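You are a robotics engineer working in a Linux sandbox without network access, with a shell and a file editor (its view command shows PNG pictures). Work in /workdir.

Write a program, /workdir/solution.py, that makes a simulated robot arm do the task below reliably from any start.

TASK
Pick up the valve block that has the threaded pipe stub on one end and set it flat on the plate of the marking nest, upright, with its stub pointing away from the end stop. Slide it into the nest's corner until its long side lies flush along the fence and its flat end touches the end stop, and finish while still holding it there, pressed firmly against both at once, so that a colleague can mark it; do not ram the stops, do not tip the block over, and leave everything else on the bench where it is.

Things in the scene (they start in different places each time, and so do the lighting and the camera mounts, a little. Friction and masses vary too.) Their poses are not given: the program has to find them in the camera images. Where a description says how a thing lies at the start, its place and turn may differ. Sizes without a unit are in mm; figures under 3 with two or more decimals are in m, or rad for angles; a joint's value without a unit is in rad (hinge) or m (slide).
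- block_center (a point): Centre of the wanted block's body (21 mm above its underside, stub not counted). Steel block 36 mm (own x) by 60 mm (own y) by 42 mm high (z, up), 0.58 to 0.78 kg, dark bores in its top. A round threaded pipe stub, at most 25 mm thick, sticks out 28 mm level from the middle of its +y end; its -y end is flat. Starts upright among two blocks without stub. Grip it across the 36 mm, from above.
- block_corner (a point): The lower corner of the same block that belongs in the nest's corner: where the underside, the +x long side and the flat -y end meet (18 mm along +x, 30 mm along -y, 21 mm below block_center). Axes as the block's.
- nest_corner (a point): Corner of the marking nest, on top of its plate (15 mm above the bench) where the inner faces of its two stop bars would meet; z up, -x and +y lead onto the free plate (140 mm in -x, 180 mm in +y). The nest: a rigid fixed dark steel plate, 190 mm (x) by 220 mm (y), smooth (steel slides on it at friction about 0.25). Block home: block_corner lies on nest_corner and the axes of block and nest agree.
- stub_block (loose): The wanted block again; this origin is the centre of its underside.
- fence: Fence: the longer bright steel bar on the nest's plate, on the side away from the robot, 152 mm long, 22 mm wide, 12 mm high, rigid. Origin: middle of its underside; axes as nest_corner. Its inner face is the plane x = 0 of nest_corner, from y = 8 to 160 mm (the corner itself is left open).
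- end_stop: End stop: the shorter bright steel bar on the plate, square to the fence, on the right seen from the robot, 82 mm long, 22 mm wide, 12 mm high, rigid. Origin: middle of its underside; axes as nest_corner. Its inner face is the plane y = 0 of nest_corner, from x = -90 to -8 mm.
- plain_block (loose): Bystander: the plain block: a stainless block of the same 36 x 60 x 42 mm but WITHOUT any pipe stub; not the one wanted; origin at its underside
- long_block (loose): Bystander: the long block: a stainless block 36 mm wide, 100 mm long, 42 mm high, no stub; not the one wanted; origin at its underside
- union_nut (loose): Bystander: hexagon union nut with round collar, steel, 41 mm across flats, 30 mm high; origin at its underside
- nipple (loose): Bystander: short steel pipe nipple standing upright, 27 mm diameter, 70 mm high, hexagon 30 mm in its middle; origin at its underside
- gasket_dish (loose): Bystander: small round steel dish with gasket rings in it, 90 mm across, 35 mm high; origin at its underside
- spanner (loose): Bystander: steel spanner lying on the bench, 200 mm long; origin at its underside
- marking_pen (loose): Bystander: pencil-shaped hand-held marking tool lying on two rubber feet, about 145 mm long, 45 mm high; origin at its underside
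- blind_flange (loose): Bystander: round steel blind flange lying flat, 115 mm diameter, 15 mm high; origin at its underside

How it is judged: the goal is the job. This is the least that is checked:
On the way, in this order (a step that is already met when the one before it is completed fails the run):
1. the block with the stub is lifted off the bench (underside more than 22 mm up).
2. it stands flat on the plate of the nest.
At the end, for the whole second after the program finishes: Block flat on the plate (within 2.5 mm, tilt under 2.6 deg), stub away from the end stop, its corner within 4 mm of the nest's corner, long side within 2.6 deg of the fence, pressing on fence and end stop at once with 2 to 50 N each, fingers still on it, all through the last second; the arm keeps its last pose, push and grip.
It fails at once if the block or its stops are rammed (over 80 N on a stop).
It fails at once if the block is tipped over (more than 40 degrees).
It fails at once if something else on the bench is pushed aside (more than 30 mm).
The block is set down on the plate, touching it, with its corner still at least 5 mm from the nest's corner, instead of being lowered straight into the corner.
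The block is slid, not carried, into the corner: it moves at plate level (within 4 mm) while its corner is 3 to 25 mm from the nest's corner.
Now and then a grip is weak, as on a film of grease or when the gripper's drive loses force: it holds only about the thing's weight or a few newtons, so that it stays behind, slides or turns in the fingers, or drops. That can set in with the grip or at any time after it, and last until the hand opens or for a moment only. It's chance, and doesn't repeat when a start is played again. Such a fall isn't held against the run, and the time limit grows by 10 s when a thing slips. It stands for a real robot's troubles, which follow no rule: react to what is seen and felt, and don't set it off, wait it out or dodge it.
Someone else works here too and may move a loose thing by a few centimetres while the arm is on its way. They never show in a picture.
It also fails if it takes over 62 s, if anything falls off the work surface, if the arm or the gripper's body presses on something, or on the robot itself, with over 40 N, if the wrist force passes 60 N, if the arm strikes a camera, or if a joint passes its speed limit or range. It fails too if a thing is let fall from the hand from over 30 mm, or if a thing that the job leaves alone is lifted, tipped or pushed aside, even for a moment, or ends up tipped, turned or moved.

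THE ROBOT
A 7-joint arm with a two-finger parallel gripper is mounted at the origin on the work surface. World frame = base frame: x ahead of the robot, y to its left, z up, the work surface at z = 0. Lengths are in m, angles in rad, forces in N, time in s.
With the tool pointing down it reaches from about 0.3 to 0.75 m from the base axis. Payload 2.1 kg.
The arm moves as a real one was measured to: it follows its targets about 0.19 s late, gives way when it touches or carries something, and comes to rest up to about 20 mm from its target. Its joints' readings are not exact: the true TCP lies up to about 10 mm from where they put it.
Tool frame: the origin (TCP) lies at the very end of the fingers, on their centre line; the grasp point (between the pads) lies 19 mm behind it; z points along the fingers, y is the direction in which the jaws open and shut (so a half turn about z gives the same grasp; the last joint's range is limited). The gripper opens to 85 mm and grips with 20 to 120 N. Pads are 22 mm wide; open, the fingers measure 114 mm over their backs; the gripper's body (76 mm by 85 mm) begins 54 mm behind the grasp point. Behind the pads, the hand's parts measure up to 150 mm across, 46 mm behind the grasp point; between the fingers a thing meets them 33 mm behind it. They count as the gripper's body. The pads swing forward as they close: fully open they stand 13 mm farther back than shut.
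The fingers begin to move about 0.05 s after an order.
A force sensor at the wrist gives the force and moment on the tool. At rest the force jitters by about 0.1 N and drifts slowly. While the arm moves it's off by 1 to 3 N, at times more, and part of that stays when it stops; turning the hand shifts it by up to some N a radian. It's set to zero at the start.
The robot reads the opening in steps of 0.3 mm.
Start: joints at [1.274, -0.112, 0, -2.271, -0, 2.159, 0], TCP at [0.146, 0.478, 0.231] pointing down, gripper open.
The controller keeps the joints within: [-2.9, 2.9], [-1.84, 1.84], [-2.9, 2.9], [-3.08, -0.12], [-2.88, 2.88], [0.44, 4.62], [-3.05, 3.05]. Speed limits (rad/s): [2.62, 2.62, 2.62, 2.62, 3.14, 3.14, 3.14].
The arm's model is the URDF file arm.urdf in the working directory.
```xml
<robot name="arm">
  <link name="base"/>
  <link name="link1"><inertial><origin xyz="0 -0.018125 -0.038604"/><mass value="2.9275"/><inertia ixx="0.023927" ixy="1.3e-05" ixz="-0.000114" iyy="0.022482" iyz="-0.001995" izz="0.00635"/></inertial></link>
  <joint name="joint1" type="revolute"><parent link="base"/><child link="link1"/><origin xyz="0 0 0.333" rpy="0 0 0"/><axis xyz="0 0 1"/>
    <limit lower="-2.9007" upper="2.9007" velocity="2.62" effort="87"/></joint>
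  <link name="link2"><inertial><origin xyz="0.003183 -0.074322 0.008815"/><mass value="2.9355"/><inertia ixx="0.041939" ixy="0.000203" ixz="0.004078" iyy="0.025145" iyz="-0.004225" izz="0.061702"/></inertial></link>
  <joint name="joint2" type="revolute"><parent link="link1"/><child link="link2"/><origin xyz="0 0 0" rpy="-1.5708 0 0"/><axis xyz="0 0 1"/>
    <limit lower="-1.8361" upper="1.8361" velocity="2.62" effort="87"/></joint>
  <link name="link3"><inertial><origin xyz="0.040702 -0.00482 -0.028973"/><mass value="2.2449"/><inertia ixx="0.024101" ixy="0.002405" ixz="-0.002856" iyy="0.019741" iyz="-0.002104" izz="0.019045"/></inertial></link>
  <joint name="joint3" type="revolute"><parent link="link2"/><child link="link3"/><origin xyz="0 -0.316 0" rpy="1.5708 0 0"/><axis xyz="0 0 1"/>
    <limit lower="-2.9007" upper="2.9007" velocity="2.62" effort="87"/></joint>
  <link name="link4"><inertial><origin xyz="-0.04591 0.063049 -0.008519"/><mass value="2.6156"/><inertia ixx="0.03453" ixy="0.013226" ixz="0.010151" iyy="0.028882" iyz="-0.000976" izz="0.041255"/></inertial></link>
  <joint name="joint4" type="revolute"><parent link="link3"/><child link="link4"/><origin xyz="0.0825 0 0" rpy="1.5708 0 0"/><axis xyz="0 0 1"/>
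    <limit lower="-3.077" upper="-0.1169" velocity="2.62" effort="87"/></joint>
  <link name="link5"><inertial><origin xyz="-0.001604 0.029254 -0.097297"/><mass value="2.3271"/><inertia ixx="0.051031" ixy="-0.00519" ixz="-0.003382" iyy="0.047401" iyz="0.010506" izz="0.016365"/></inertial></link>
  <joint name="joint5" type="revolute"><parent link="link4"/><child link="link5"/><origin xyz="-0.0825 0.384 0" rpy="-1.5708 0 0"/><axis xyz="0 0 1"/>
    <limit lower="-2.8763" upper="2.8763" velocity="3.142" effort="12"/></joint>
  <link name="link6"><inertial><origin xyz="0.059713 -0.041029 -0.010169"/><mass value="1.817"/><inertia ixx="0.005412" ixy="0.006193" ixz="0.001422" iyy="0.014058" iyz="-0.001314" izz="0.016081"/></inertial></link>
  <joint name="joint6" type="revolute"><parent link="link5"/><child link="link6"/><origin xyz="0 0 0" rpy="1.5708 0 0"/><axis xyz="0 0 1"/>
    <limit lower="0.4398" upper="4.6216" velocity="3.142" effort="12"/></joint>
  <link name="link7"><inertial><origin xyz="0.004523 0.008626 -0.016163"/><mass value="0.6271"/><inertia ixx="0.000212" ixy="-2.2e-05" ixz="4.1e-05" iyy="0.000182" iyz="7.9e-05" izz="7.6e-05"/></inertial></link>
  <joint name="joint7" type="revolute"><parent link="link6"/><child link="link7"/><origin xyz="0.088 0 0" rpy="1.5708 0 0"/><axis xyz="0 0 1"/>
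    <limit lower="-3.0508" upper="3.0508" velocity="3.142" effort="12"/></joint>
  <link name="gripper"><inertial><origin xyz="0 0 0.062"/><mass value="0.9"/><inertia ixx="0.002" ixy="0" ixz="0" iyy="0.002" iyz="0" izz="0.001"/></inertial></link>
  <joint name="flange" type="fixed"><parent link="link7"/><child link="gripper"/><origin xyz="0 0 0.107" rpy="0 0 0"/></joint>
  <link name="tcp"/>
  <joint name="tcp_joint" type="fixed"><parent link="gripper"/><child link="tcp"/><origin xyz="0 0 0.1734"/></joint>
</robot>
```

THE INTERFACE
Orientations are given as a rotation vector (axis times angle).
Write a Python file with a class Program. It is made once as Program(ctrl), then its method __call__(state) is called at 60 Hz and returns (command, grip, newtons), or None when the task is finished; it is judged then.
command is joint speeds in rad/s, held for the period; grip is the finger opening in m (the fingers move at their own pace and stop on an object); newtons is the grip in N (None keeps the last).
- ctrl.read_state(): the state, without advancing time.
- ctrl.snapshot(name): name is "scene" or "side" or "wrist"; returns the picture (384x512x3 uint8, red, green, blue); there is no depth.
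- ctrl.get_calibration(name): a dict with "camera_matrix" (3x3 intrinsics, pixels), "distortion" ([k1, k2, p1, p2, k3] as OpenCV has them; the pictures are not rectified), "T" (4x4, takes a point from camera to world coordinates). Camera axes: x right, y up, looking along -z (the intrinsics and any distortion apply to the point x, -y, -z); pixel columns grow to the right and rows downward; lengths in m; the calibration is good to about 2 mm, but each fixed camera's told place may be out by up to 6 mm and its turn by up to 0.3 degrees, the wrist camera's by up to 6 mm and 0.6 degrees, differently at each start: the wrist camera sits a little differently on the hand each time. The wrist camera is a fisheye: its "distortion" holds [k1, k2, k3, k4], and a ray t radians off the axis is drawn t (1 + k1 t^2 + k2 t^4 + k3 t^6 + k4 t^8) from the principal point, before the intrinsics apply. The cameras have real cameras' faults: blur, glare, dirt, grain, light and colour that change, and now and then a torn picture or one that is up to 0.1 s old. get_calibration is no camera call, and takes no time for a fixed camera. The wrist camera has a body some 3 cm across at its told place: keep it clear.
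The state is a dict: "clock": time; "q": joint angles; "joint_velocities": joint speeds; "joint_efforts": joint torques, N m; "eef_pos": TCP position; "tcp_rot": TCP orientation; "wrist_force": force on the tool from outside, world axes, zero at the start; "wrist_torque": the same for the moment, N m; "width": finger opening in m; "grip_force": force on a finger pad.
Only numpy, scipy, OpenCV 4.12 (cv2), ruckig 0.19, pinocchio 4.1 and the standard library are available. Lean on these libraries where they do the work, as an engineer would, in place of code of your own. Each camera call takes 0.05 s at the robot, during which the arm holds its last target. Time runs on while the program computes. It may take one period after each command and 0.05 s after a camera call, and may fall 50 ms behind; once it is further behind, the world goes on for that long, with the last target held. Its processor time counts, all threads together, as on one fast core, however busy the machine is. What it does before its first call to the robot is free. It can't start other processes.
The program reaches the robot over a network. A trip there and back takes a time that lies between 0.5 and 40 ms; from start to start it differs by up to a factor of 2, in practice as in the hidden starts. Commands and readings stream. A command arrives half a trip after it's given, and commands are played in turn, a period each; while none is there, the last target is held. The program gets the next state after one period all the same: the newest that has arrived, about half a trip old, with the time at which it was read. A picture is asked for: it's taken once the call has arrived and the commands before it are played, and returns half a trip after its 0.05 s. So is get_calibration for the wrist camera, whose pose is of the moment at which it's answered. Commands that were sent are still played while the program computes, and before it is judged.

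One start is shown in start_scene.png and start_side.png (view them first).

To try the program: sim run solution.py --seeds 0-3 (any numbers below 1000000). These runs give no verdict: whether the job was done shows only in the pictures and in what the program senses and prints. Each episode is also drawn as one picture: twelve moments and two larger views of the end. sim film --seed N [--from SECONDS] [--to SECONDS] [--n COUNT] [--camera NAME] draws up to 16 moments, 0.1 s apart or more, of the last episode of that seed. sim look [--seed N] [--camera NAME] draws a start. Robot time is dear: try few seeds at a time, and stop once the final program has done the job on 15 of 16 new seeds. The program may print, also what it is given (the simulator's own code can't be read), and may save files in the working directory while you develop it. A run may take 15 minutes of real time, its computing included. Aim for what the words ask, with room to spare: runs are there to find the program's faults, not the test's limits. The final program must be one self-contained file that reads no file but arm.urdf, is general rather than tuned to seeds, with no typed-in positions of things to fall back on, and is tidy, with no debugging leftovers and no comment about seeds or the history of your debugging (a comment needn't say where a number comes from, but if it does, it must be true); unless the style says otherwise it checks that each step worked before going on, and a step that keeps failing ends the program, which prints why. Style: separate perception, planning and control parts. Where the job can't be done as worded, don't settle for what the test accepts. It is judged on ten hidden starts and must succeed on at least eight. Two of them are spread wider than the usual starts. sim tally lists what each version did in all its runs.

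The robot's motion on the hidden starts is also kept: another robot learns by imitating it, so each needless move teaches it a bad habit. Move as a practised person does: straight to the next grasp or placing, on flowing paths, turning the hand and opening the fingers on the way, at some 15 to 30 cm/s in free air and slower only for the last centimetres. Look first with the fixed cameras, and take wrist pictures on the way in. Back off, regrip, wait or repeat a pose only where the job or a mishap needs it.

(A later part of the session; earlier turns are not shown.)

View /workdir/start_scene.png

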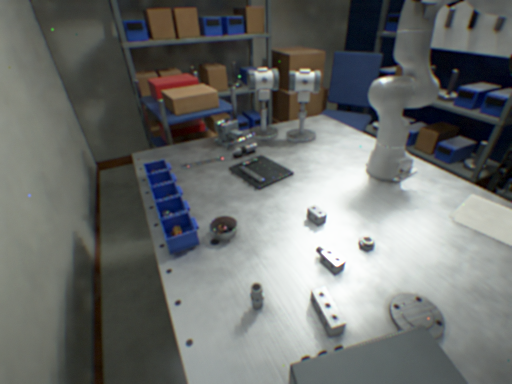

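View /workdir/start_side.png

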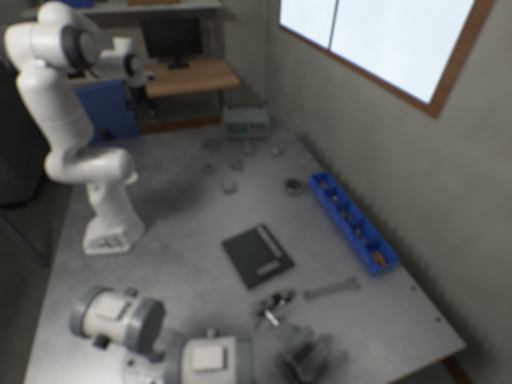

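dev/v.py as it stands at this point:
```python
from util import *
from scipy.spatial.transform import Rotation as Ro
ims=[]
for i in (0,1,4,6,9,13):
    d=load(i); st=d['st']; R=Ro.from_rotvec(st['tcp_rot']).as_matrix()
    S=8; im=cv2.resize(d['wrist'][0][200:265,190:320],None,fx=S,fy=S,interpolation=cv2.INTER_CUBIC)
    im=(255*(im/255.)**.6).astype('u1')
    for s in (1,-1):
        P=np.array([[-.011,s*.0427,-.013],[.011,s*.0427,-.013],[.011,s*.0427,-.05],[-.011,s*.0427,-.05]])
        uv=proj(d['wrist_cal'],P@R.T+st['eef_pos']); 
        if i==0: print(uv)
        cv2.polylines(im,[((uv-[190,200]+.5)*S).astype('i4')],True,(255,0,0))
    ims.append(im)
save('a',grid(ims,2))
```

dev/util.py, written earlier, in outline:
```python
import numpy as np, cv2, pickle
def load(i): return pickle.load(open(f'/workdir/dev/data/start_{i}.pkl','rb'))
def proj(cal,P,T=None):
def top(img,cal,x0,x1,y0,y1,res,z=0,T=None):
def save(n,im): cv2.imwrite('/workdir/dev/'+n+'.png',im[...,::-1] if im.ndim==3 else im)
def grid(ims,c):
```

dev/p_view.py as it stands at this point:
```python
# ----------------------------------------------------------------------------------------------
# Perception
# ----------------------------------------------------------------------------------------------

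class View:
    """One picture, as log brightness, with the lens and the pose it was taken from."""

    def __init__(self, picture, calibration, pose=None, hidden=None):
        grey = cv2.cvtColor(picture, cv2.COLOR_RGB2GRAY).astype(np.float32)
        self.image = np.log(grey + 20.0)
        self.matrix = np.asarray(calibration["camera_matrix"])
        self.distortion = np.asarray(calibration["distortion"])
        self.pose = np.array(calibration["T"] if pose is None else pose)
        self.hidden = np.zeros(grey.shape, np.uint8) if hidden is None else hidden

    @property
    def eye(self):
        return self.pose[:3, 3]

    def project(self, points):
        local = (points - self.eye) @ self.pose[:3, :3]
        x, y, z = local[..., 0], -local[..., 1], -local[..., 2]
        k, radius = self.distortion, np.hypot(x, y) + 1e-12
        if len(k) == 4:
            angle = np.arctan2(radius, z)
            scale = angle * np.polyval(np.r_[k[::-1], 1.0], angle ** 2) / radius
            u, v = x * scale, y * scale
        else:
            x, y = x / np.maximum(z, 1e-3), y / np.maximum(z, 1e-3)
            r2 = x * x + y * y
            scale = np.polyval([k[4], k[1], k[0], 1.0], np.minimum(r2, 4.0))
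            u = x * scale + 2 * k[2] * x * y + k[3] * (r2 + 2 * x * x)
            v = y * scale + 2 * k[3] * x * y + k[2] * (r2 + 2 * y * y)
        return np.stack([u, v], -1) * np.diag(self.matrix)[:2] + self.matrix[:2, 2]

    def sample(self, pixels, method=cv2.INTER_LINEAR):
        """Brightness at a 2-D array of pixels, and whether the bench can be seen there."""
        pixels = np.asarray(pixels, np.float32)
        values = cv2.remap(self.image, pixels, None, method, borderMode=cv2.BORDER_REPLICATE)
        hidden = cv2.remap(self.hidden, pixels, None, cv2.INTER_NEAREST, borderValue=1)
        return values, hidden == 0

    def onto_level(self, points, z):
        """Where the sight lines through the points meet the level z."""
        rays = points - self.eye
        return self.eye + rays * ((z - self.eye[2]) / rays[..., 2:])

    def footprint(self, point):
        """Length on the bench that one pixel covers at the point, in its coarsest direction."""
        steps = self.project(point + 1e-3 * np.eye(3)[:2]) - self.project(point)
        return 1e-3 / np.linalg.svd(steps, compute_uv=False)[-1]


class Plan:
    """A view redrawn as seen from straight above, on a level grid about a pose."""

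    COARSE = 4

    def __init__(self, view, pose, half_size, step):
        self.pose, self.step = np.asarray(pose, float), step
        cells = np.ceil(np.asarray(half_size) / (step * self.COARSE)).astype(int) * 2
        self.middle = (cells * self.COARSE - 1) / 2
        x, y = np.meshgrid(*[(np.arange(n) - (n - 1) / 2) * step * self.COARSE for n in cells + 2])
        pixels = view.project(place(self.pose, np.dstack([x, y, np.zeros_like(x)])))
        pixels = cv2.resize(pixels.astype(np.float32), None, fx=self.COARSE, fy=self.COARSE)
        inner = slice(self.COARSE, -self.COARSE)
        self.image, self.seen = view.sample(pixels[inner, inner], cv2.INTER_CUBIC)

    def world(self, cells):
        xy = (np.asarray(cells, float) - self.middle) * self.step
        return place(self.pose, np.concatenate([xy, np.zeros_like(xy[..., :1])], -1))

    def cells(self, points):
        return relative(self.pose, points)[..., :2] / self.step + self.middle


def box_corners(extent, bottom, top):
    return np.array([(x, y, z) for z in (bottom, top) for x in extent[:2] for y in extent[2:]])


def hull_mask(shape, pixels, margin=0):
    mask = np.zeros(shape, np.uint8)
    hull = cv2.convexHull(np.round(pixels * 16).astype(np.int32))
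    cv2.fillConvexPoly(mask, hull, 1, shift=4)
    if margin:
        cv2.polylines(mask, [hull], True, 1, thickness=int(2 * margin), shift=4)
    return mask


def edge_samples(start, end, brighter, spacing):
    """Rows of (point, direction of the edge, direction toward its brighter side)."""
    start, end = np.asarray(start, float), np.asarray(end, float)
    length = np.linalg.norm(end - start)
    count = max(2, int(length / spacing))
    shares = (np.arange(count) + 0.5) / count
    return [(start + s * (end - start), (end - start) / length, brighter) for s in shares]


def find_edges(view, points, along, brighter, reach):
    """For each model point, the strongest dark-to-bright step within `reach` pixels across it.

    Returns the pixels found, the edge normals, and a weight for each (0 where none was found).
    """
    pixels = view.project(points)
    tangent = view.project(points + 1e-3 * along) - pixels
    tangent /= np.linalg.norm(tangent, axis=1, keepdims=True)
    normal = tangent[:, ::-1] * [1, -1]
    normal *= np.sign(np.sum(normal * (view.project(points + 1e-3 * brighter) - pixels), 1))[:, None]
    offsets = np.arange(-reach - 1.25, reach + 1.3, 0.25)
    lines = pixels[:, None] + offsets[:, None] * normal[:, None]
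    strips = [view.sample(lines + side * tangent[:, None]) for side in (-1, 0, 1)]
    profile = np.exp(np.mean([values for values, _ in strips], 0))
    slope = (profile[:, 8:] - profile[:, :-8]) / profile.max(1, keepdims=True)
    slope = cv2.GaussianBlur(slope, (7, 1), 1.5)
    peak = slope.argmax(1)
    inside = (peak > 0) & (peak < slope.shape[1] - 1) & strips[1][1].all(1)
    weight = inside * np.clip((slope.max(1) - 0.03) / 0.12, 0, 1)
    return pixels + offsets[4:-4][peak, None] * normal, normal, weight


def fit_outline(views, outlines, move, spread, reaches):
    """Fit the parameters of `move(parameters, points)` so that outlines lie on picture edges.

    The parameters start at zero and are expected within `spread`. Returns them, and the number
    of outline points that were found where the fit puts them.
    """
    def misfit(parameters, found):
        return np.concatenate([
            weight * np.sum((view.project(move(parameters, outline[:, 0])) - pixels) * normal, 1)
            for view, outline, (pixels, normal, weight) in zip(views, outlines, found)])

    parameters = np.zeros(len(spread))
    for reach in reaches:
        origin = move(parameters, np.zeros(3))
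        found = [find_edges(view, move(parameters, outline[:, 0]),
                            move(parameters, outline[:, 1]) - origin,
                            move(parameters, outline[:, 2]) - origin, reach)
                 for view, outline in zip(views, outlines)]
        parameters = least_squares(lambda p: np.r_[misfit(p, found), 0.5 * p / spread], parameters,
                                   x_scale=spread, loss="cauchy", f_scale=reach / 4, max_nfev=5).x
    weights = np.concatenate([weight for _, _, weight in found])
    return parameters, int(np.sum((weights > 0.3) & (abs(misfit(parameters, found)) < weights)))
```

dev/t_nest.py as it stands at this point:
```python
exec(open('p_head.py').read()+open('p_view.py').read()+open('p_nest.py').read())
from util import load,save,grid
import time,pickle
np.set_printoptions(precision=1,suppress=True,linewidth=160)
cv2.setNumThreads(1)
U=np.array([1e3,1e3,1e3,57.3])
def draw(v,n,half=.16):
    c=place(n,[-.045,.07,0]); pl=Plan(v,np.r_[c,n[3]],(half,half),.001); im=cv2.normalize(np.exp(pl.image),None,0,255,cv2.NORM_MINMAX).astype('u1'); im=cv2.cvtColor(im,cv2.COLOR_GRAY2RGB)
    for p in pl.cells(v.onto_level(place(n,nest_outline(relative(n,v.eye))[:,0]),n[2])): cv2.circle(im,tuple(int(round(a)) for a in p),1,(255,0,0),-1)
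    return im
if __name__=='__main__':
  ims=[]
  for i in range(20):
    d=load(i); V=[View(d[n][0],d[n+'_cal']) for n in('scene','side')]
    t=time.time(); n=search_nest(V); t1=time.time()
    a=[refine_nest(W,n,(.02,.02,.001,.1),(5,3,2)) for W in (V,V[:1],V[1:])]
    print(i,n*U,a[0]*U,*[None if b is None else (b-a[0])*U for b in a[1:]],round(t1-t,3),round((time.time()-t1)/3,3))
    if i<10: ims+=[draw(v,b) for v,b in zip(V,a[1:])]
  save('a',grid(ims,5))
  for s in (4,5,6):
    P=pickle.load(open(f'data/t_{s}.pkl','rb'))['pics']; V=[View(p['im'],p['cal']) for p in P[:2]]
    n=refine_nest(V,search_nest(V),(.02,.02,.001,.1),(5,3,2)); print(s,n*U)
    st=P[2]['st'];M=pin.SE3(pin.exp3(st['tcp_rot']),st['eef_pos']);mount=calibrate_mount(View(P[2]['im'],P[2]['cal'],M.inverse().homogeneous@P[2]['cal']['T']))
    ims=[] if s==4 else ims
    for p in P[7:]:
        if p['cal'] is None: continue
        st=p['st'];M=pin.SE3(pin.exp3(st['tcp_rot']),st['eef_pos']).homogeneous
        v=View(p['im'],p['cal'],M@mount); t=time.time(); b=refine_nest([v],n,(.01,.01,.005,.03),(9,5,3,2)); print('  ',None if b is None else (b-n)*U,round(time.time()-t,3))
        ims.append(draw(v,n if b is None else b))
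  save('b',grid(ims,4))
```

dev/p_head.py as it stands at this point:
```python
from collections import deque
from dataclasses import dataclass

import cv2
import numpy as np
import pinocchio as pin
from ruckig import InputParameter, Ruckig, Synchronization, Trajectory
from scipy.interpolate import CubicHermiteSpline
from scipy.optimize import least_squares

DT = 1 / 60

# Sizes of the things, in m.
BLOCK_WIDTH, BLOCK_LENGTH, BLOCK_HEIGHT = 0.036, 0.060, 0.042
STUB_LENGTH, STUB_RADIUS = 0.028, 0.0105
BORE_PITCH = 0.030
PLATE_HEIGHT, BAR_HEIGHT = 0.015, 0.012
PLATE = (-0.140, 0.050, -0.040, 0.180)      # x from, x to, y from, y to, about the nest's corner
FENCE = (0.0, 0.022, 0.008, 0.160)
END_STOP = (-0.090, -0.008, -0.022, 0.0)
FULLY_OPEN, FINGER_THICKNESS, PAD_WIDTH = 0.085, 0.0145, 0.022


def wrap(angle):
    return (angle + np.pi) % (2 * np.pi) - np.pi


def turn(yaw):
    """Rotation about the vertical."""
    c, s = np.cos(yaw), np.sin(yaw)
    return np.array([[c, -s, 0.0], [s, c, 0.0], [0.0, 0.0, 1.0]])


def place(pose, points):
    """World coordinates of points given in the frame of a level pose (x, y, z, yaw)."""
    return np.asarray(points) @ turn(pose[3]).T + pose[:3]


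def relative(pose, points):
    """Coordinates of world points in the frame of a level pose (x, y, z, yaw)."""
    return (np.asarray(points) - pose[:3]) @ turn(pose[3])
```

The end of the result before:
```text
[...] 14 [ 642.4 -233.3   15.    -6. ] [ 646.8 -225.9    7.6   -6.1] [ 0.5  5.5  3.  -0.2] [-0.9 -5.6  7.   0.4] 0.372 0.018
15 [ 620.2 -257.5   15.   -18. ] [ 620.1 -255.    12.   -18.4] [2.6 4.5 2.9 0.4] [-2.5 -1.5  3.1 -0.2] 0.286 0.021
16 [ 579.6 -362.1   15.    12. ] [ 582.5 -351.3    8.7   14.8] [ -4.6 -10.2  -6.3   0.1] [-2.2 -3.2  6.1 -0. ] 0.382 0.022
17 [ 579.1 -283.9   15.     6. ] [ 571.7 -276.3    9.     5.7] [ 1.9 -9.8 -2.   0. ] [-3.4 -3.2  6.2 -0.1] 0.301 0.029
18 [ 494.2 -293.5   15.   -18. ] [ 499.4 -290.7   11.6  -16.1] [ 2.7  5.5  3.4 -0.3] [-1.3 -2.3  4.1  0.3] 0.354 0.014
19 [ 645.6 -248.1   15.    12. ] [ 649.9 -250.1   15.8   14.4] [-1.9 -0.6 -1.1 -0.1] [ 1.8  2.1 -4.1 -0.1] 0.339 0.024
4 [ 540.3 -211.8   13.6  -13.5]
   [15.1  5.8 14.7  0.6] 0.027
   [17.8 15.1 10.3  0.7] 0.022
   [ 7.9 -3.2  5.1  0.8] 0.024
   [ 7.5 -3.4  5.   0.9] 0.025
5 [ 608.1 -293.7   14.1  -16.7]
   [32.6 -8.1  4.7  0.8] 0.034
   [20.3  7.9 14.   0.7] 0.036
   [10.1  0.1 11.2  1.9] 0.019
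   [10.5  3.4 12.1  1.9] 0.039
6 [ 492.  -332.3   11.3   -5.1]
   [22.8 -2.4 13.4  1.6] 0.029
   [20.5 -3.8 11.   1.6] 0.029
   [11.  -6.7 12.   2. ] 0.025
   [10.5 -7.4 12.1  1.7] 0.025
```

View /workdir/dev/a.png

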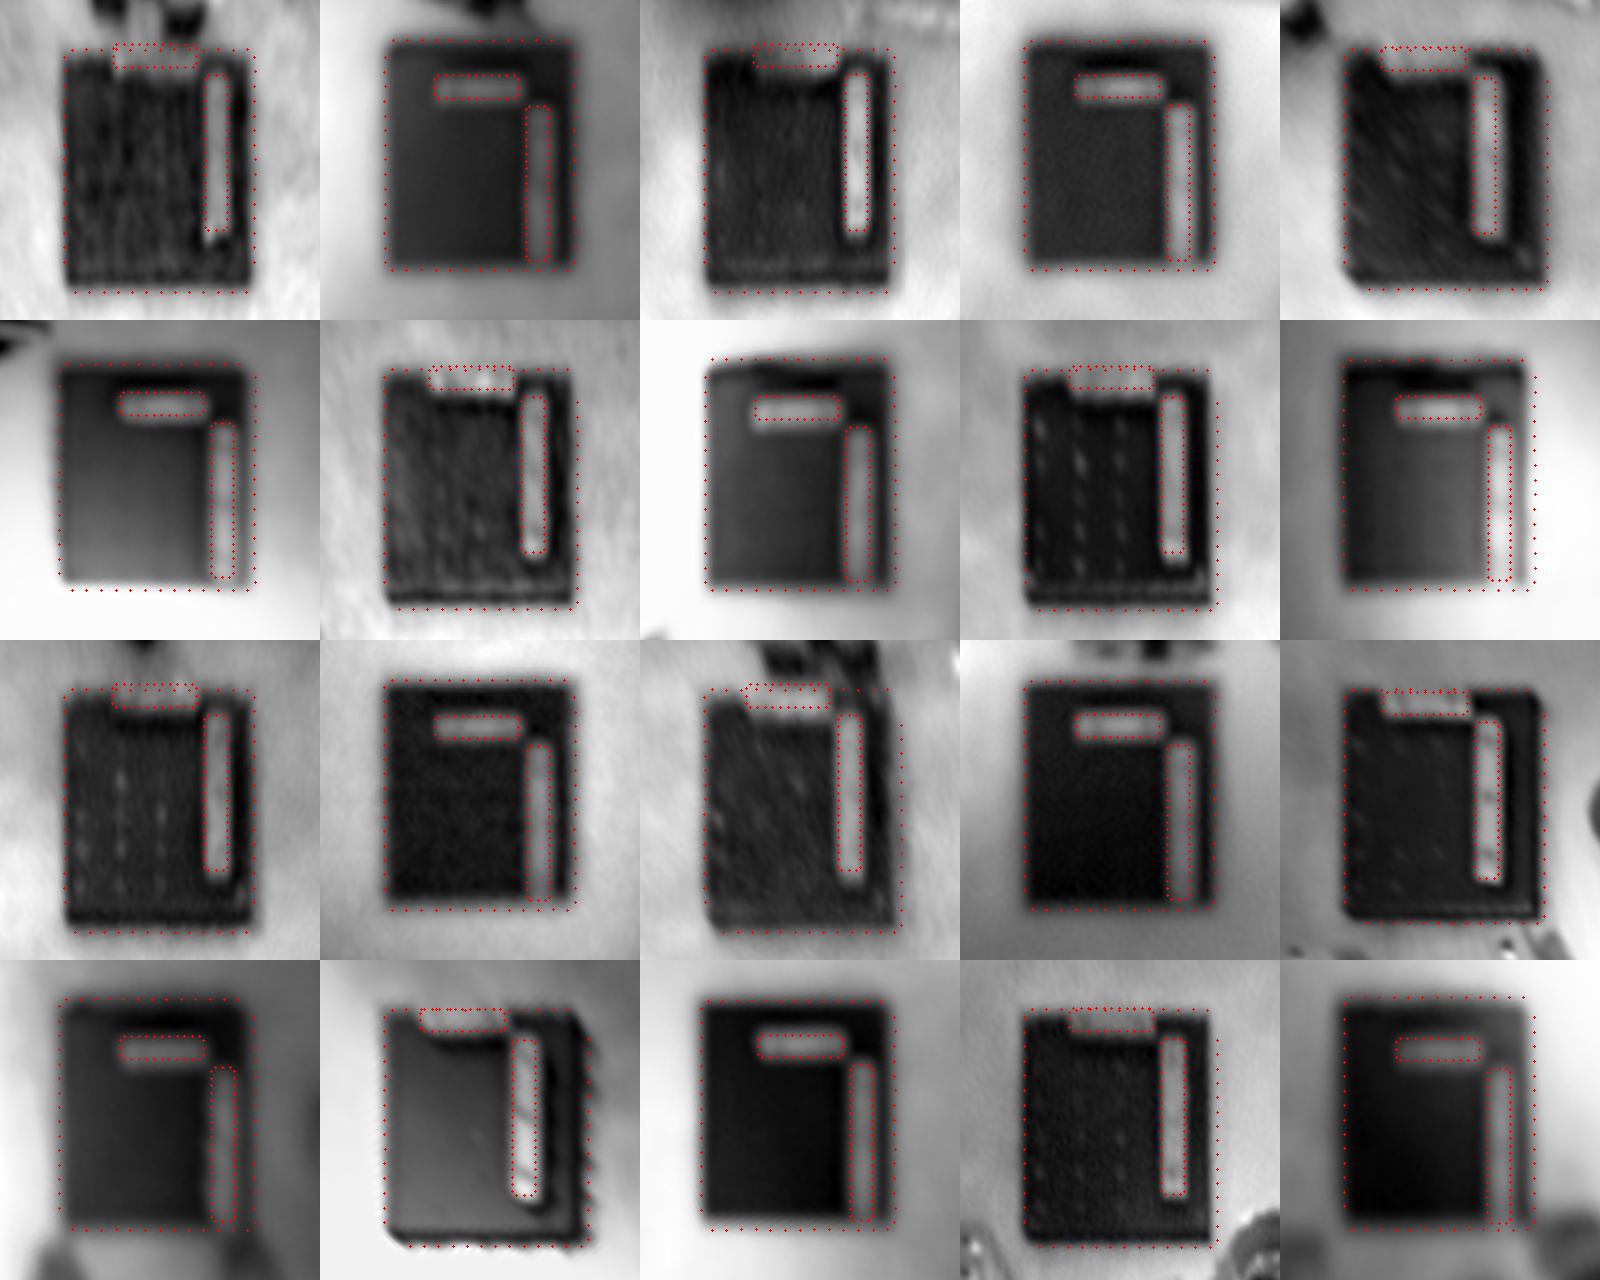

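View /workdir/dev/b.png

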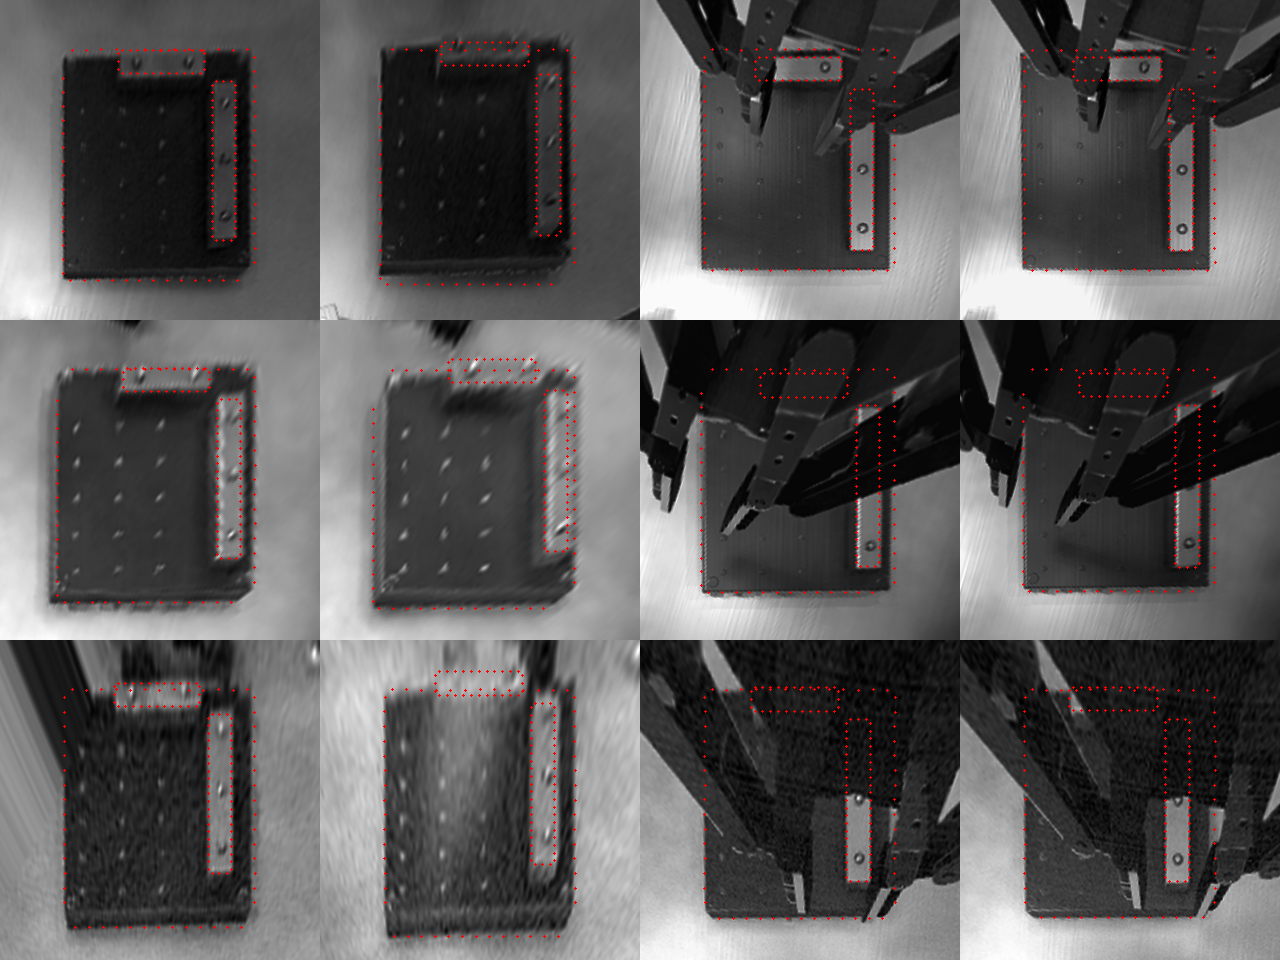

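```bash
cd /workdir/dev; python - <<'E'
s=open('p_view.py').read()
s=s.replace('''        parameters = least_squares(lambda p: np.r_[misfit(p, found), 0.5 * p / spread], parameters,
                                   x_scale=spread, loss="cauchy", f_scale=reach / 4, max_nfev=5).x
''','''        softness = reach / 4
        parameters = least_squares(
            lambda p: np.r_[softness * np.arctan(misfit(p, found) / softness), p / spread],
            parameters, x_scale=spread, max_nfev=5).x
''')
open('p_view.py','w').write(s)
E
cat > v.py <<'E'
exec(open('t_nest.py').read().split("if __name__")[0])
for PLATE in [(-.14,.05,-.04,.18),(-.145,.045,-.04,.18),(-.15,.04,-.04,.18)]:
  ims=[];print(PLATE)
  for s in (4,5,6):
    P=pickle.load(open(f'data/t_{s}.pkl','rb'))['pics']; V=[View(p['im'],p['cal']) for p in P[:2]]
    n=refine_nest(V,search_nest(V),(.02,.02,.0005,.1),(5,3,2)); print(s,n*U)
    st=P[2]['st'];M=pin.SE3(pin.exp3(st['tcp_rot']),st['eef_pos']);mount=calibrate_mount(View(P[2]['im'],P[2]['cal'],M.inverse().homogeneous@P[2]['cal']['T']))
    for p in P[7:]:
        if p['cal'] is None: continue
        st=p['st'];M=pin.SE3(pin.exp3(st['tcp_rot']),st['eef_pos']).homogeneous
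        v=View(p['im'],p['cal'],M@mount); b=refine_nest([v],n,(.01,.01,.005,.03),(9,5,3,2))
        c,f=fit_outline([v],[nest_outline(relative(b,v.eye))],lambda c,p:place(b+c,p),np.array((.01,.01,.005,.03)),(2,)); print('  ',(b-n)*U,f)
        ims.append(draw(v,n if b is None else b))
save('b',cv2.resize(grid(ims,4),None,fx=1.4,fy=1.4))
E
OMP_NUM_THREADS=1 python v.py
```

View /workdir/dev/b.png

```text
(-0.14, 0.05, -0.04, 0.18)
4 [ 540.4 -212.7   14.9  -13.3]
   [17.6 -2.4  4.9 -0.3] 94
   [16.7  7.3  7.2  0.2] 87
   [ 7.8 -2.5  3.7  0.6] 79
   [ 7.4 -2.6  3.5  0.7] 78
5 [ 608.2 -293.3   14.9  -16.6]
   [30.8 -7.4  4.3  0.1] 106
   [20.7 -0.7  8.3 -1. ] 83
   [ 9.  -0.7  9.6  1.2] 54
   [10.   2.5 10.5  1.7] 47
6 [ 491.6 -335.8   15.    -6.6]
   [21.8 -7.2  4.8  1.7] 98
   [20.1 -2.   6.9  2.7] 93
   [ 9.5 -4.3  8.2  2.7] 81
   [10.1 -4.2  8.1  3. ] 72
(-0.145, 0.045, -0.04, 0.18)
4 [ 542.9 -213.7   14.8  -13.8]
   [15.4  0.1  6.4  0.6] 119
   [17.6 -2.3  2.5  0.7] 99
   [ 5.4 -1.4  3.3  1.1] 104
   [ 5.1 -1.6  2.8  1.1] 99
5 [ 610.7 -294.3   14.8  -16.5]
   [23.7  2.3 10.2 -0.1] 105
   [22.4 -2.7  7.1 -0.5] 88
   [11.  -2.4  5.4  1.1] 59
   [12.   0.9  5.2  1.4] 50
6 [ 496.  -335.3   15.    -4.9]
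   [20.  -6.2  5.6  0.7] 115
   [20.5 -3.6  6.4  1.1] 98
   [ 7.  -7.4  3.4  1.3] 82
   [ 5.8 -8.2  2.2  1. ] 77
(-0.15, 0.04, -0.04, 0.18)
4 [ 542.6 -213.6   14.8  -13.6]
   [17.9 -5.   1.6  0. ] 94
   [ 20.7 -10.4  -1.6   0.1] 85
   [ 5.6 -1.5  3.8  1. ] 83
   [ 8.3 -1.2 -4.4  0.7] 75
5 [ 611.  -294.7   14.9  -16.5]
   [27.4 -5.   5.3 -0.3] 96
   [24.5 -5.4  5.6 -0.9] 79
   [15.6 -4.2  0.   0.7] 47
   [12.1  0.1  0.2 -0.6] 39
6 [ 497.6 -335.5   15.    -4.9]
   [17.2 -6.1  5.5  0.6] 92
   [ 21.2 -13.6   1.8   0.8] 83
   [  3.8 -11.6  -3.7   0.2] 73
   [  5.  -10.6  -2.6   1.1] 77
```

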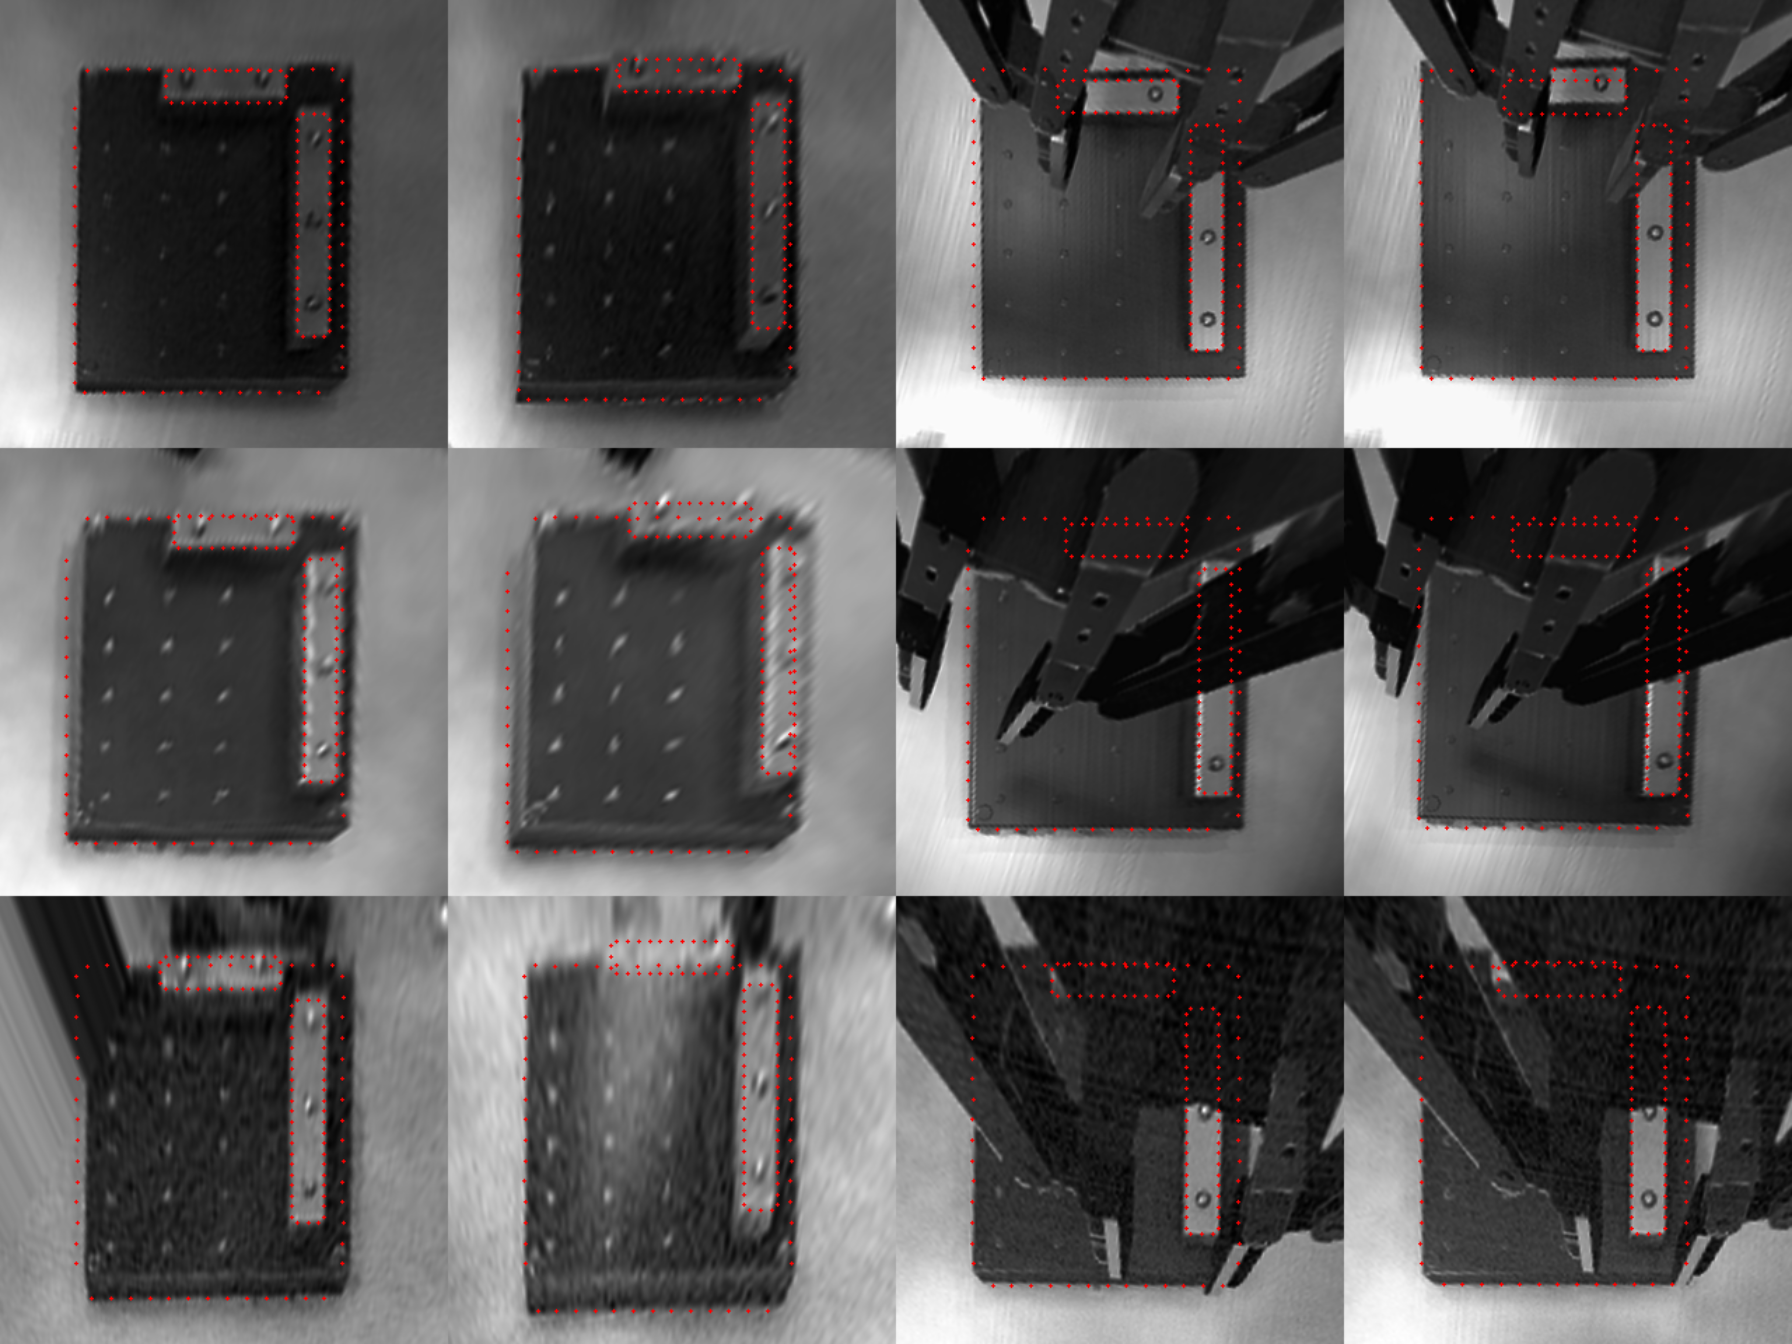

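```bash
cd /workdir/dev; sed -i 's/PLATE = (-0.140, 0.050/PLATE = (-0.145, 0.045/' p_head.py
cat > p_block.py <<'E'
def hand_mask(view, opening):
    """Pixels of a wrist view (posed in the tool frame) that the gripper covers."""
    face = opening / 2
    tip = -0.013 * (opening / FULLY_OPEN) ** 2
    parts = [box_corners((-0.038, 0.038, -0.043, 0.043), -0.16, -0.076)]
    for side in (1, -1):
        pad = box_corners((-0.011, 0.011, side * face, side * (face + 0.012)), tip - 0.04, tip)
        knuckle = box_corners((-0.019, 0.019, side * face, side * (face + 0.028)), tip - 0.06, tip - 0.044)
        root = box_corners((-0.019, 0.019, side * 0.006, side * 0.072), -0.115, -0.095)
        parts += [pad, np.vstack([knuckle, root])]
    mask = np.max([hull_mask(view.image.shape, view.project(part), 1) for part in parts], 0)
    mask[np.flatnonzero(mask[:, int(view.matrix[0, 2])])[0] + 40:] = 1
    return mask


def find_bores(plan):
    """Dark round spots the size of a bore. Returns their cells and their contrast."""
    scale = 0.001 / plan.step
    inner = cv2.GaussianBlur(plan.image, None, 2.2 * scale)
    outer = cv2.GaussianBlur(plan.image, None, 1.8 * scale)
    reach = int(np.ceil(10 * scale))
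    padded = cv2.copyMakeBorder(outer, *[reach] * 4, cv2.BORDER_REPLICATE)
    rows, columns = outer.shape
    ring = []
    for angle in np.arange(8) * np.pi / 4:
        dx, dy = np.round(9.5 * scale * np.array([np.cos(angle), np.sin(angle)])).astype(int) + reach
        ring.append(padded[dy:dy + rows, dx:dx + columns])
    contrast = cv2.GaussianBlur(0.3 * np.mean(ring, 0) + 0.7 * np.min(ring, 0) - inner, None, scale)
    size = 2 * int(6 * scale) + 1
    peaks = (contrast == cv2.dilate(contrast, np.ones((size, size)))) & (contrast > 0.035) & plan.seen
    y, x = np.nonzero(peaks)
    order = np.argsort(-contrast[y, x])[:60]
    return np.c_[x, y][order], contrast[y, x][order]
E
cat > data.py <<'E'
exec(''.join(open(f'/workdir/dev/p_{n}.py').read()+'\n\n' for n in ('head','view','nest','block')))
from util import load,save,grid
import time,pickle
np.set_printoptions(precision=2,suppress=True,linewidth=180)
cv2.setNumThreads(1)
def SE(st): return pin.SE3(pin.exp3(st['tcp_rot']),st['eef_pos']).homogeneous
def wrist(im,cal,M,mount,width):
    v=View(im,cal,mount); v.hidden=hand_mask(v,width); v.pose=M@mount; return v
def start_views(i):
    d=load(i); M=SE(d['st']); cal=d['wrist_cal']; mount=calibrate_mount(View(d['wrist'][0],cal,np.linalg.inv(M)@cal['T']))
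    return [View(d['scene'][0],d['scene_cal']),wrist(d['wrist'][0],cal,M,mount,.085)]
def tour_views(s,back=.05):
    d=pickle.load(open(f'/workdir/dev/data/t_{s}.pkl','rb')); P=d['pics']; cal=P[2]['cal']; mount=calibrate_mount(View(P[2]['im'],cal,np.linalg.inv(SE(P[2]['st']))@cal['T']))
    m=pin.buildModelFromUrdf('/workdir/arm.urdf');D=m.createData(); L=d['log']
    sp=CubicHermiteSpline([l['clock'] for l in L],[l['q'] for l in L],[l['joint_velocities'] for l in L])
    out=[View(P[0]['im'],P[0]['cal'])]
    for p in P[2:]:
        pin.framesForwardKinematics(m,D,sp(p['st']['clock']-back)); out.append(wrist(p['im'],cal,D.oMf[m.getFrameId('tcp')].homogeneous,mount,p['st']['width']))
    return out
def rgb(im): return cv2.cvtColor(cv2.normalize(im,None,0,255,cv2.NORM_MINMAX).astype('u1'),cv2.COLOR_GRAY2RGB)
E
cat > v.py <<'E'
exec(open('data.py').read())
V=tour_views(4); ims=[]
for v in (V[6],V[9]):
    im=rgb(v.image); cv2.drawContours(im,cv2.findContours(v.hidden,0,2)[0],-1,(255,0,0)); ims.append(cv2.resize(im[170:,100:412],None,fx=3,fy=3))
save('a',grid(ims,2))
ims=[]
for i in range(10):
  for v in start_views(i):
    t=time.time();pl=Plan(v,(.53,.23,.042,0),(.2,.25),.0015); c,s=find_bores(pl); 
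    im=cv2.resize(rgb(pl.image),None,fx=1.4,fy=1.4)
    for p,a in zip(c,s): cv2.circle(im,tuple((p*1.4).astype(int).tolist()),int(3+a*25),(255,0,0))
    ims.append(im)
print(time.time()-t)
save('b',grid(ims,5))
E
OMP_NUM_THREADS=1 python v.py
```

View /workdir/dev/a.png

View /workdir/dev/b.png

```text
0.008054018020629883
```

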